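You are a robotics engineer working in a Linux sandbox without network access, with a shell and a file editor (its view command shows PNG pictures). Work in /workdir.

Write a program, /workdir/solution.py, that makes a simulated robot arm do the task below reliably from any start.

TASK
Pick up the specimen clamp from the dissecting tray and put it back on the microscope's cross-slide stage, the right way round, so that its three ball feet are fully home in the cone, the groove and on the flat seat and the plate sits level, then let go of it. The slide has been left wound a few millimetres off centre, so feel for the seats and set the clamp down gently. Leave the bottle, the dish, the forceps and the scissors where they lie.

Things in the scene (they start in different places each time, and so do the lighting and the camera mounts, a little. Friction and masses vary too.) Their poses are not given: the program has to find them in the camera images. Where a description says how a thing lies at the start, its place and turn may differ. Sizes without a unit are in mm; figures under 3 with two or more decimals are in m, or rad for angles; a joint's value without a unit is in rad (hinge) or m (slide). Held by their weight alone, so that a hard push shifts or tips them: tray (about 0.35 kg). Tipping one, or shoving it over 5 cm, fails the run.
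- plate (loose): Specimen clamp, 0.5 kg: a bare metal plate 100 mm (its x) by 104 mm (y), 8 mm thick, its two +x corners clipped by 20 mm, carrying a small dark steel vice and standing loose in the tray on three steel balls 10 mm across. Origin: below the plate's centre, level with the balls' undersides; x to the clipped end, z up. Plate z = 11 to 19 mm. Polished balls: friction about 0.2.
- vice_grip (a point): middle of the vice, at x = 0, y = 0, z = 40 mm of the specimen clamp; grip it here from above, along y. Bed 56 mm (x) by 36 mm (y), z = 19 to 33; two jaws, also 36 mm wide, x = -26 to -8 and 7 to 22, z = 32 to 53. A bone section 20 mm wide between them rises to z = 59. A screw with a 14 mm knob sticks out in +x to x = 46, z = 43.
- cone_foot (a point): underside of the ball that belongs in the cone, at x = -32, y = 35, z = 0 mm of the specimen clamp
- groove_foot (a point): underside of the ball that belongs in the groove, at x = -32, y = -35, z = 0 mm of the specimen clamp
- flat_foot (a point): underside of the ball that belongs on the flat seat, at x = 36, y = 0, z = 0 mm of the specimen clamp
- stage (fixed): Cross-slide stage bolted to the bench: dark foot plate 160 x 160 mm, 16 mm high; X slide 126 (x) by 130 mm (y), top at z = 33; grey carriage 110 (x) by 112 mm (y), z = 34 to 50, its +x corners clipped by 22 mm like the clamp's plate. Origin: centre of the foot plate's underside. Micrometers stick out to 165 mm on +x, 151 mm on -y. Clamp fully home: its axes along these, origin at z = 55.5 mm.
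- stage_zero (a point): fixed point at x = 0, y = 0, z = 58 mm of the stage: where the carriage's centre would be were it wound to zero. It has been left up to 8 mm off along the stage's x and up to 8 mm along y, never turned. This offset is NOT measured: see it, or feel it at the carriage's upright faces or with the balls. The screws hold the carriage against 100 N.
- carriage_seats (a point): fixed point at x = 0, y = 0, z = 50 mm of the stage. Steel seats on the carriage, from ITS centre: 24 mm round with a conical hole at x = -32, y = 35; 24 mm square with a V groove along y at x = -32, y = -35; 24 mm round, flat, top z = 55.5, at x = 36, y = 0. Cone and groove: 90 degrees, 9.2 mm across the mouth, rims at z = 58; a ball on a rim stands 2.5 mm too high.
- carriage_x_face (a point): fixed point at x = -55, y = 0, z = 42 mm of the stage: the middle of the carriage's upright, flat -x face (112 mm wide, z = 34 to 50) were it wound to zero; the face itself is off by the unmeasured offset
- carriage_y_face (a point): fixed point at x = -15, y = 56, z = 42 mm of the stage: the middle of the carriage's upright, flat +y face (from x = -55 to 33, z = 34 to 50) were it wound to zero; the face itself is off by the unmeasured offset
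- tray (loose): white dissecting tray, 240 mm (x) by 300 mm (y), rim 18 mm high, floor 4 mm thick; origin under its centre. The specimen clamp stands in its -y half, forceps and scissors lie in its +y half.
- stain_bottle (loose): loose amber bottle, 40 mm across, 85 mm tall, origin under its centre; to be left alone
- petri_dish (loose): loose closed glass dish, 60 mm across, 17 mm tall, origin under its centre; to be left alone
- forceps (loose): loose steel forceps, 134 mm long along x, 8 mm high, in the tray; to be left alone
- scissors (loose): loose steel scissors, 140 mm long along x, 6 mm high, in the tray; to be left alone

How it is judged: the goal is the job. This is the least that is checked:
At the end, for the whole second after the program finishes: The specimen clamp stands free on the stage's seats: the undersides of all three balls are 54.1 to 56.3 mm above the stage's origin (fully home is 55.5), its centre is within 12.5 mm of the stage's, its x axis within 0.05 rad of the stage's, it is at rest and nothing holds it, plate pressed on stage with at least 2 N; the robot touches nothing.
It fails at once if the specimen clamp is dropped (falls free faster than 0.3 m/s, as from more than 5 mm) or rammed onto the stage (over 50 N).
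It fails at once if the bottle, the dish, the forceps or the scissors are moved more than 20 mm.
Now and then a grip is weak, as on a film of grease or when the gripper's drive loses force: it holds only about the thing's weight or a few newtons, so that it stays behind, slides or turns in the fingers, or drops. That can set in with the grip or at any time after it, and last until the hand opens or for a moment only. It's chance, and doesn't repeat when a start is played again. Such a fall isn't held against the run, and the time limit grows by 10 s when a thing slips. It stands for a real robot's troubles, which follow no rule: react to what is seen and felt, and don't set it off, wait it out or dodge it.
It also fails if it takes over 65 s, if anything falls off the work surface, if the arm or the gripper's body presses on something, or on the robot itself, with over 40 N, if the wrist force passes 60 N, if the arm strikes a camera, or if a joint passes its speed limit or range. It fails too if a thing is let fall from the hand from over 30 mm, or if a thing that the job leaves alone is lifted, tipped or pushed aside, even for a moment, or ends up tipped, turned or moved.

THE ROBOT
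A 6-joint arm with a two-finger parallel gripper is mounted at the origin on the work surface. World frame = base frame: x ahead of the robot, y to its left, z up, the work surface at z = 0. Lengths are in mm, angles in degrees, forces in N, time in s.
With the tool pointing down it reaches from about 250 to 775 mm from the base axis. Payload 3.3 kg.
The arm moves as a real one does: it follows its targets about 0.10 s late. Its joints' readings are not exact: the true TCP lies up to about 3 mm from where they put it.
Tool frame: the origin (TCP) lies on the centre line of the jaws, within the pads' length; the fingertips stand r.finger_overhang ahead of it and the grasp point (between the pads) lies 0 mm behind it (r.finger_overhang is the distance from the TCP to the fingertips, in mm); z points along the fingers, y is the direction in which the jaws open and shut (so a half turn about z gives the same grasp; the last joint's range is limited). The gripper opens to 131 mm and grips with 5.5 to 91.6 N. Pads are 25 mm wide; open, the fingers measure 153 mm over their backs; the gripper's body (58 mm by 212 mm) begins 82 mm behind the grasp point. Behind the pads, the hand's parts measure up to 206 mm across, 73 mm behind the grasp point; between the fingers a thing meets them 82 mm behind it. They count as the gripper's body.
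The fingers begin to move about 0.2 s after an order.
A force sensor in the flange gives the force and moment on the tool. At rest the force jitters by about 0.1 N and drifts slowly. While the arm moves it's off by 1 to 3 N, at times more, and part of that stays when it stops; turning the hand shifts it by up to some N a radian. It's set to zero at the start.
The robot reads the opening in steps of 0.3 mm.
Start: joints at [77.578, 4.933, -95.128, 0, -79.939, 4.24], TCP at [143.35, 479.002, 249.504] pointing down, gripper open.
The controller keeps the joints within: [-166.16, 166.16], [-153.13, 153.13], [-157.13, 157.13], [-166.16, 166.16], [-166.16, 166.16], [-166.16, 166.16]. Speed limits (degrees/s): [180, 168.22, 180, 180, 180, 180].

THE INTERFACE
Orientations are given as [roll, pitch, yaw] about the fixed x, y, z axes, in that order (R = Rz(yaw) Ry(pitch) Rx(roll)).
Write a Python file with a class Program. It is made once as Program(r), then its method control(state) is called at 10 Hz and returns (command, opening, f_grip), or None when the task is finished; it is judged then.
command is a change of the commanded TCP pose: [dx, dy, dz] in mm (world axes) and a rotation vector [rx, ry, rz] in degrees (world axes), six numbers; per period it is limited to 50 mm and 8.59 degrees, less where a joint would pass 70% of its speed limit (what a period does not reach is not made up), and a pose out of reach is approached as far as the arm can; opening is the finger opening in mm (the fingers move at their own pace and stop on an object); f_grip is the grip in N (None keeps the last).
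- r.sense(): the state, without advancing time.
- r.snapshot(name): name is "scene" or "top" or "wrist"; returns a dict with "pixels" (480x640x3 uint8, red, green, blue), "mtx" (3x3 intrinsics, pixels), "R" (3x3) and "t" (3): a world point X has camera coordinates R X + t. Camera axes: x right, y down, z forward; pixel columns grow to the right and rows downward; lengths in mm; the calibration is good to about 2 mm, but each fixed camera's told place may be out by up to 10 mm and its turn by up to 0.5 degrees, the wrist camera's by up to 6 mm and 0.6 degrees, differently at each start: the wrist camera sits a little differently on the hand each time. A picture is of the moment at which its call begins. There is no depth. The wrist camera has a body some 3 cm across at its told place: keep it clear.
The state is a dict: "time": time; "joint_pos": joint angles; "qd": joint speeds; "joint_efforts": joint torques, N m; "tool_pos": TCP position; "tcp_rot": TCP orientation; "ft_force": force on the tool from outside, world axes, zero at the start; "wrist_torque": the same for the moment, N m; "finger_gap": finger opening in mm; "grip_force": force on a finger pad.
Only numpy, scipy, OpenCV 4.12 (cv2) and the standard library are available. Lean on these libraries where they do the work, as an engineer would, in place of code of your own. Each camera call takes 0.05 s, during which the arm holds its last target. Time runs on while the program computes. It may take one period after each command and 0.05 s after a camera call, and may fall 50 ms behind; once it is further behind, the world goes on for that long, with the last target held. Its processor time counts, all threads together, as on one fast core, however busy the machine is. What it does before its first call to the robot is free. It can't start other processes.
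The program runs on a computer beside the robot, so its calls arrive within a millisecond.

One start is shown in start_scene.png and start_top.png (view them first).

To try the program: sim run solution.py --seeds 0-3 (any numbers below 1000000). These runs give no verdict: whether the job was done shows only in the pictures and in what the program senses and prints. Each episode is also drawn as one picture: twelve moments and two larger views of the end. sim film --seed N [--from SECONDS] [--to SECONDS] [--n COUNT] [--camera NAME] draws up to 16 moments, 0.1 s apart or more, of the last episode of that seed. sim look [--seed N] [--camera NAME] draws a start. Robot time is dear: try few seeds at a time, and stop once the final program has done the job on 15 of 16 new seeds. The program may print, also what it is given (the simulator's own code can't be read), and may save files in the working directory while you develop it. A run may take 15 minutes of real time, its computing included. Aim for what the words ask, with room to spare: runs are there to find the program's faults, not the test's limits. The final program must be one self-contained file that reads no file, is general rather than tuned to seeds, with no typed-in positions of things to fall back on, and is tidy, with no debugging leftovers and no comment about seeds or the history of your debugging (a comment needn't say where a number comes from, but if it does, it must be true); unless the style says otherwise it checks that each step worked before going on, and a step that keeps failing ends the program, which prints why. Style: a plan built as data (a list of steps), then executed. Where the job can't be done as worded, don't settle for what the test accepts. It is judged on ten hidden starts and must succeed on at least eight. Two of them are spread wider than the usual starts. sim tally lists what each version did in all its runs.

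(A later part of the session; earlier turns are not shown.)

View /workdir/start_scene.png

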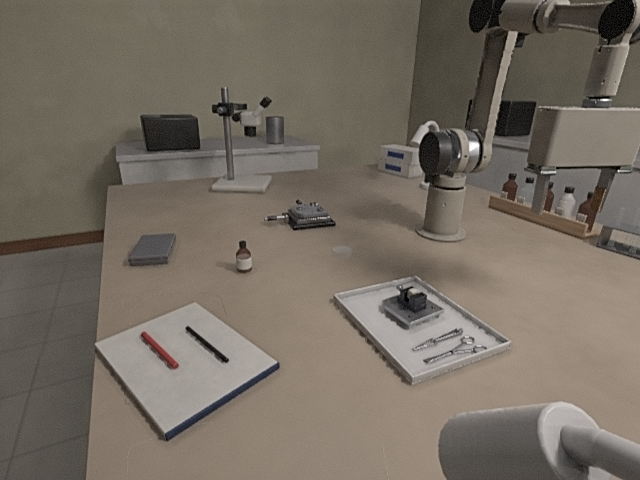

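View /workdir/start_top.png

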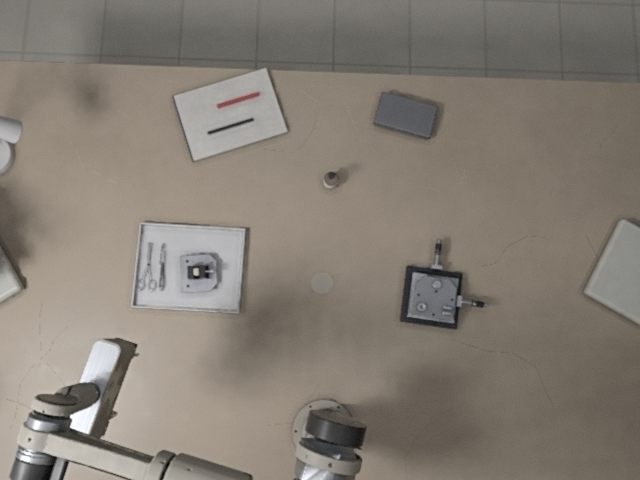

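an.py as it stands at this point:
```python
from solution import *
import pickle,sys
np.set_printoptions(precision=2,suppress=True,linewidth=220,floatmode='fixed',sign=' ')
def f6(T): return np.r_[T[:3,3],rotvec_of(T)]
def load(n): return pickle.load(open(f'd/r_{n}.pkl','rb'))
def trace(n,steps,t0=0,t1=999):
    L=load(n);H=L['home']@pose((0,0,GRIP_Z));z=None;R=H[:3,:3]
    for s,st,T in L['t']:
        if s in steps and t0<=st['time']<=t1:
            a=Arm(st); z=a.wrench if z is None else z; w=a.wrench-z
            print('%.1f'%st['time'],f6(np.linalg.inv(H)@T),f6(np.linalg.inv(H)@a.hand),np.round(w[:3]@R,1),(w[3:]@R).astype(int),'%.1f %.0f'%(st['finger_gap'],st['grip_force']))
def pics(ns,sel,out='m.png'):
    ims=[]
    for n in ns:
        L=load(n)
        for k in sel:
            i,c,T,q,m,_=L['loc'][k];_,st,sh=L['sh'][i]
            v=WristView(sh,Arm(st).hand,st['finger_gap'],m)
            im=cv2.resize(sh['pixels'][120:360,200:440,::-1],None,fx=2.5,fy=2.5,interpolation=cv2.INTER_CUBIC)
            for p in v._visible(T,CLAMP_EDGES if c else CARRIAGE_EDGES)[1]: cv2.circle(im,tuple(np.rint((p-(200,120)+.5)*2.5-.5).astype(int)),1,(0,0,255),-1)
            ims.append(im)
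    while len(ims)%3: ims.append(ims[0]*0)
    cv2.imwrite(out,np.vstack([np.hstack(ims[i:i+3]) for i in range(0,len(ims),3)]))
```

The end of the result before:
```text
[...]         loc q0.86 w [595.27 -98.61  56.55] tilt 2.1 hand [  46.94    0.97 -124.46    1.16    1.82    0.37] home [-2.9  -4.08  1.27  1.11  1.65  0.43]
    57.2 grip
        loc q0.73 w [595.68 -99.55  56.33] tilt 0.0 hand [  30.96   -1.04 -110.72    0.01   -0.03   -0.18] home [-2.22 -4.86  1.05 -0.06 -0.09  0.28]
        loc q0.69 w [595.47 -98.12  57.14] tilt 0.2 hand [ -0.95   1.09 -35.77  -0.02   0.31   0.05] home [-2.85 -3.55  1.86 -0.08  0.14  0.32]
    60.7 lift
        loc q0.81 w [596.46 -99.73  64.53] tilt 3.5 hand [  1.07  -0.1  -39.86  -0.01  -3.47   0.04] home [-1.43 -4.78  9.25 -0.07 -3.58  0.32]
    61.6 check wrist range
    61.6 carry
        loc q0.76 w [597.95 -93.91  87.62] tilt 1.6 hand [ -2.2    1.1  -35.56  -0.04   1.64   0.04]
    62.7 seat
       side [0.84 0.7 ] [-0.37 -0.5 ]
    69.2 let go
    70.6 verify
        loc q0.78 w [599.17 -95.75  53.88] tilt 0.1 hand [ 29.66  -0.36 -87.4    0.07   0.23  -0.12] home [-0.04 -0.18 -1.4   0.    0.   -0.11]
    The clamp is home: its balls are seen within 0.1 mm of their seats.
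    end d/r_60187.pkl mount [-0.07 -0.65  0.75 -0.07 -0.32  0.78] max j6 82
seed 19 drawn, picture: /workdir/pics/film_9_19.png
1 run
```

```bash
cd /workdir; python3 -c "
from an import *
pics([87492],[5,6,9,10,18,19]) ;pics([60568],[5,6,9,10,13,14],'m2.png')
trace(87492,['seat'],48.4,54)"; sim tally
```

View /workdir/m.png

View /workdir/m2.png

```text
48.4 [-1.06 -0.02  4.83  0.03  0.78 -0.01] [-0.92  0.17  6.61  0.03  0.72 -0.01] [ 0.00  0.00  0.00] [ 0  0  0] 35.4 70
48.5 [-1.06 -0.02  4.23  0.03  0.78 -0.01] [-0.95  0.20  5.15  0.04  0.73 -0.01] [ 0.30 -0.00 -0.20] [ -2   2 -12] 35.4 70
48.6 [-1.06 -0.02  3.63  0.03  0.78 -0.01] [-1.04  0.15  4.43  0.03  0.75  0.00] [-0.40 -0.20 -0.60] [-5 18 -6] 35.4 70
48.7 [-1.06 -0.02  3.03  0.03  0.78 -0.01] [-0.91  0.05  4.03  0.01  0.73  0.00] [-0.40 -0.10 -0.30] [ 4  7  1] 35.4 70
48.8 [-1.06 -0.02  2.43  0.03  0.78 -0.01] [-0.89  0.05  3.45  0.01  0.72  0.00] [-0.20 -0.00 -0.20] [-2  5 -4] 35.4 70
48.9 [-1.06 -0.02  1.83  0.03  0.78 -0.01] [-0.93  0.07  2.81  0.01  0.73  0.00] [ 0.00 -0.40  0.00] [ -1   5 -10] 35.4 70
49.0 [-1.06 -0.03  1.23  0.03  0.78 -0.01] [-0.95  0.05  2.21  0.01  0.73  0.00] [-0.20 -0.70 -0.00] [-6  0 -9] 35.4 70
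49.1 [-1.06 -0.03  0.63  0.03  0.78 -0.01] [-0.93  0.05  1.62  0.01  0.73  0.00] [ 0.00 -0.60 -0.10] [ -9   0 -15] 35.4 70
49.2 [-1.06 -0.03  0.03  0.03  0.78 -0.01] [-0.94  0.08  0.98  0.02  0.73  0.00] [ 0.00 -0.50  0.20] [-1  3 -2] 35.4 70
49.3 [-1.06 -0.03 -0.57  0.03  0.78 -0.01] [-0.94  0.06  0.38  0.01  0.73  0.01] [-0.00 -0.40 -0.20] [ -6   7 -12] 35.4 70
49.4 [-1.06 -0.03 -1.17  0.03  0.78 -0.01] [-0.96  0.06 -0.23  0.01  0.73  0.00] [-0.00 -0.70 -0.40] [ 10  -8 -20] 35.4 70
49.5 [-1.06 -0.03 -1.77  0.03  0.78 -0.01] [-0.69 -0.04 -0.56 -0.00  0.70  0.00] [-0.20 -0.70  3.10] [ 75 -74 -33] 35.4 70
49.6 [-1.06 -0.03 -2.37  0.03  0.78 -0.01] [-0.44 -0.14 -0.75 -0.02  0.66  0.01] [-0.80 -0.00  6.10] [141 -46 -24] 35.4 70
49.7 [-1.06 -0.03 -2.97  0.03  0.78 -0.01] [-0.26 -0.24 -0.90 -0.03  0.64 -0.00] [-1.60  0.90 11.80] [379 102 -65] 35.4 70
49.8 [-1.21 -0.01 -2.98  0.08  0.63 -0.03] [-0.25 -0.27 -1.06 -0.03  0.63 -0.01] [-3.00  2.20 20.40] [ 658  357 -131] 35.4 70
49.9 [-0.98  0.22 -2.63  0.11  0.41 -0.07] [-0.25 -0.27 -1.26 -0.05  0.61 -0.01] [-4.60  3.70 32.20] [1133  776 -258] 35.4 70
50.0 [-1.19  0.96 -2.10  0.20  0.17 -0.15] [-0.24 -0.19 -1.30 -0.06  0.53  0.01] [-6.00  1.10 31.50] [ 511 1130 -347] 35.4 70
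50.1 [-2.15  1.65 -1.58  0.28 -0.05 -0.28] [-0.18  0.02 -1.20 -0.13  0.29  0.03] [-4.30 -4.10 25.20] [-758  826 -348] 35.4 70
50.2 [-3.58  1.56 -1.06  0.34 -0.20 -0.43] [-0.31  0.31 -1.09 -0.18 -0.01  0.04] [ 0.70 -7.50 18.00] [-1591   -29  -147] 35.4 70
50.3 [-4.75  0.39 -0.84  0.39 -0.19 -0.51] [-0.63  0.29 -0.92 -0.12 -0.28 -0.07] [ 5.30 -7.00 12.80] [-1475 -1042  -121] 35.4 70
50.4 [-4.97 -1.62 -0.83  0.43 -0.14 -0.57] [-0.85  0.06 -0.92  0.02 -0.40 -0.19] [ 9.40 -3.30 14.80] [ -566 -1897  -169] 35.4 70
50.5 [-3.44 -3.29 -0.75  0.49 -0.05 -0.65] [-0.94 -0.17 -0.89  0.15 -0.47 -0.27] [  5.00   1.80  11.50] [  460 -1024  -109] 35.4 70
50.6 [-1.45 -3.78 -0.79  0.48 -0.01 -0.68] [-0.72 -0.50 -1.01  0.26 -0.34 -0.33] [  2.10   3.50  13.90] [ 844 -235 -134] 35.4 70
50.7 [ 0.45 -3.04 -0.75  0.45  0.07 -0.72] [-0.41 -0.67 -1.14  0.38 -0.08 -0.38] [-4.40  4.80 19.50] [ 955 1049 -155] 35.4 70
50.8 [ 1.35 -1.28 -0.46  0.35  0.03 -0.77] [-0.12 -0.86 -1.12  0.43  0.05 -0.61] [-7.30  3.10 21.50] [ 744 1771  -63] 35.4 70
50.9 [ 1.04  0.73 -0.10  0.32 -0.01 -0.79] [ 0.02 -0.80 -1.05  0.32  0.11 -0.73] [-8.80 -0.20 17.50] [  -6 2127    3] 35.4 70
51.0 [-0.40  2.24  0.11  0.30 -0.02 -0.79] [-0.02 -0.42 -1.09  0.22  0.17 -0.74] [-4.80 -4.00 18.00] [-864 1201   59] 35.4 70
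51.1 [-2.36  2.67  0.33  0.30 -0.04 -0.78] [-0.33  0.11 -0.95  0.13  0.05 -0.71] [ 1.20 -6.80 11.20] [-1546  -142   257] 35.4 70
51.2 [-4.05  1.85  0.27  0.28 -0.01 -0.69] [-0.81  0.35 -0.75  0.05 -0.14 -0.71] [ 6.00 -7.70  8.30] [-1703 -1129   248] 35.4 70
51.3 [-4.84  0.06  0.10  0.29  0.08 -0.61] [-1.12  0.54 -0.47  0.03 -0.20 -0.55] [ 6.90 -5.70  8.70] [-1228 -1390   105] 35.4 70
51.4 [-4.51 -2.02 -0.06  0.31  0.16 -0.58] [-1.22  0.44 -0.48  0.03 -0.20 -0.37] [ 7.80 -1.80  9.30] [ -289 -1511   -11] 35.4 70
51.5 [-2.91 -3.42 -0.20  0.33  0.26 -0.59] [-1.20 -0.19 -0.54  0.04 -0.19 -0.29] [ 4.80  0.80  6.70] [  302 -1018   -44] 35.4 70
51.6 [-1.05 -3.72 -0.43  0.35  0.29 -0.60] [-0.63 -0.61 -0.94  0.13  0.01 -0.29] [  1.40   4.10  11.80] [ 975 -281 -115] 35.4 70
51.7 [ 0.39 -2.87 -0.46  0.33  0.28 -0.63] [-0.33 -0.79 -1.06  0.24  0.25 -0.29] [-3.80  5.30 16.70] [1221  846 -165] 35.4 70
51.8 [ 0.85 -1.38 -0.28  0.30  0.21 -0.68] [-0.21 -0.86 -1.09  0.27  0.32 -0.44] [-4.90  4.30 17.10] [1027 1062  -72] 35.4 70
51.9 [ 0.40  0.07 -0.08  0.28  0.12 -0.69] [-0.15 -0.85 -1.05  0.26  0.31 -0.58] [-5.10  1.70 17.20] [  386  1090     8] 35.4 70
52.0 [-0.69  0.96  0.11  0.24  0.03 -0.68] [-0.18 -0.64 -1.08  0.25  0.29 -0.65] [-2.50 -1.60 14.90] [-425  429    6] 35.4 70
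52.1 [-1.87  1.06  0.23  0.19 -0.08 -0.68] [-0.42 -0.36 -1.05  0.16  0.10 -0.65] [ 1.30 -2.30 11.70] [-551 -351  144] 35.4 70
52.2 [-2.60  0.55  0.20  0.15 -0.13 -0.63] [-0.66 -0.24 -0.99  0.07 -0.11 -0.65] [ 4.60 -2.70  8.50] [-686 -999  210] 35.4 70
52.3 [-2.66 -0.22  0.04  0.10 -0.11 -0.54] [-0.74 -0.19 -0.93  0.03 -0.20 -0.58] [ 5.60 -2.70  8.30] [ -583 -1162   117] 35.4 70
52.4 [-2.19 -0.90 -0.13  0.10 -0.07 -0.50] [-0.73 -0.19 -0.94  0.03 -0.20 -0.51] [ 5.50 -2.00  8.90] [ -414 -1113    35] 35.4 70
52.5 [-1.49 -1.22 -0.28  0.09 -0.01 -0.49] [-0.73 -0.21 -0.92  0.03 -0.20 -0.48] [ 5.40 -1.70  8.90] [ -344 -1106     5] 35.4 70
52.6 [-0.87 -1.18 -0.43  0.08  0.03 -0.49] [-0.71 -0.17 -0.94  0.03 -0.20 -0.47] [ 3.50 -0.80  8.00] [-147 -678    6] 35.4 70
52.7 [-0.57 -0.94 -0.61  0.07  0.07 -0.49] [-0.56 -0.25 -1.04  0.05 -0.15 -0.47] [-0.00  0.90 11.40] [ 158  102   20] 35.4 70
52.8 [-0.68 -0.68 -0.66  0.02  0.09 -0.47] [-0.55 -0.31 -1.07  0.07 -0.10 -0.48] [-0.00  2.40 12.80] [ 538   95   18] 35.4 70
52.9 [-0.67 -0.56 -0.65 -0.01  0.10 -0.45] [-0.55 -0.29 -1.05  0.03 -0.08 -0.49] [-0.80  2.30 11.10] [ 507  230   18] 35.4 70
53.0 [-0.70 -0.43 -0.70 -0.05  0.09 -0.44] [-0.48 -0.27 -1.02 -0.00 -0.07 -0.48] [-1.40  1.90 10.20] [ 487  348   17] 35.4 70
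53.1 [-0.75 -0.33 -0.79 -0.06  0.08 -0.42] [-0.51 -0.24 -1.04 -0.03 -0.05 -0.47] [-1.90  1.80  9.30] [463 419  -1] 35.4 70
53.2 [-0.84 -0.24 -0.91 -0.07  0.06 -0.41] [-0.46 -0.25 -1.01 -0.04 -0.04 -0.46] [-2.00  1.80  8.90] [480 450 -15] 35.4 70
53.3 [-0.93 -0.16 -1.05 -0.07  0.03 -0.41] [-0.46 -0.28 -0.99 -0.06 -0.04 -0.44] [-2.30  1.60  8.90] [454 491 -30] 35.4 70
53.4 [-0.93 -0.16 -1.05 -0.07  0.03 -0.41] [-0.44 -0.23 -1.00 -0.06 -0.03 -0.43] [-2.50  1.70  8.50] [428 517 -38] 35.4 70
53.5 [-0.93 -0.16 -1.05 -0.07  0.03 -0.41] [-0.43 -0.27 -0.97 -0.07 -0.03 -0.43] [-2.60  1.50  8.10] [403 546 -44] 35.4 70
version 1, probe0.py: 2 runs, on seeds 0-1; peak wrist force 0 N, highest fall 0 mm, largest shift of a thing to be left alone 0 mm
version 2, probe1.py: 2 runs, on seeds 15-16; peak wrist force 1 N, highest fall 0 mm, largest shift of a thing to be left alone 0 mm
version 3, dev.py: 2 runs, on seeds 2-3; peak wrist force 23 N, highest fall 0 mm, largest shift of a thing to be left alone 0 mm
version 4, dev.py: 2 runs, on seeds 0-1; peak wrist force 28 N, highest fall 0 mm, largest shift of a thing to be left alone 0 mm
version 5, dev_off.py: 1 runs, on seeds 19; peak wrist force 26 N, highest fall 0 mm, largest shift of a thing to be left alone 0 mm
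The program as it stands hasn't run.
```

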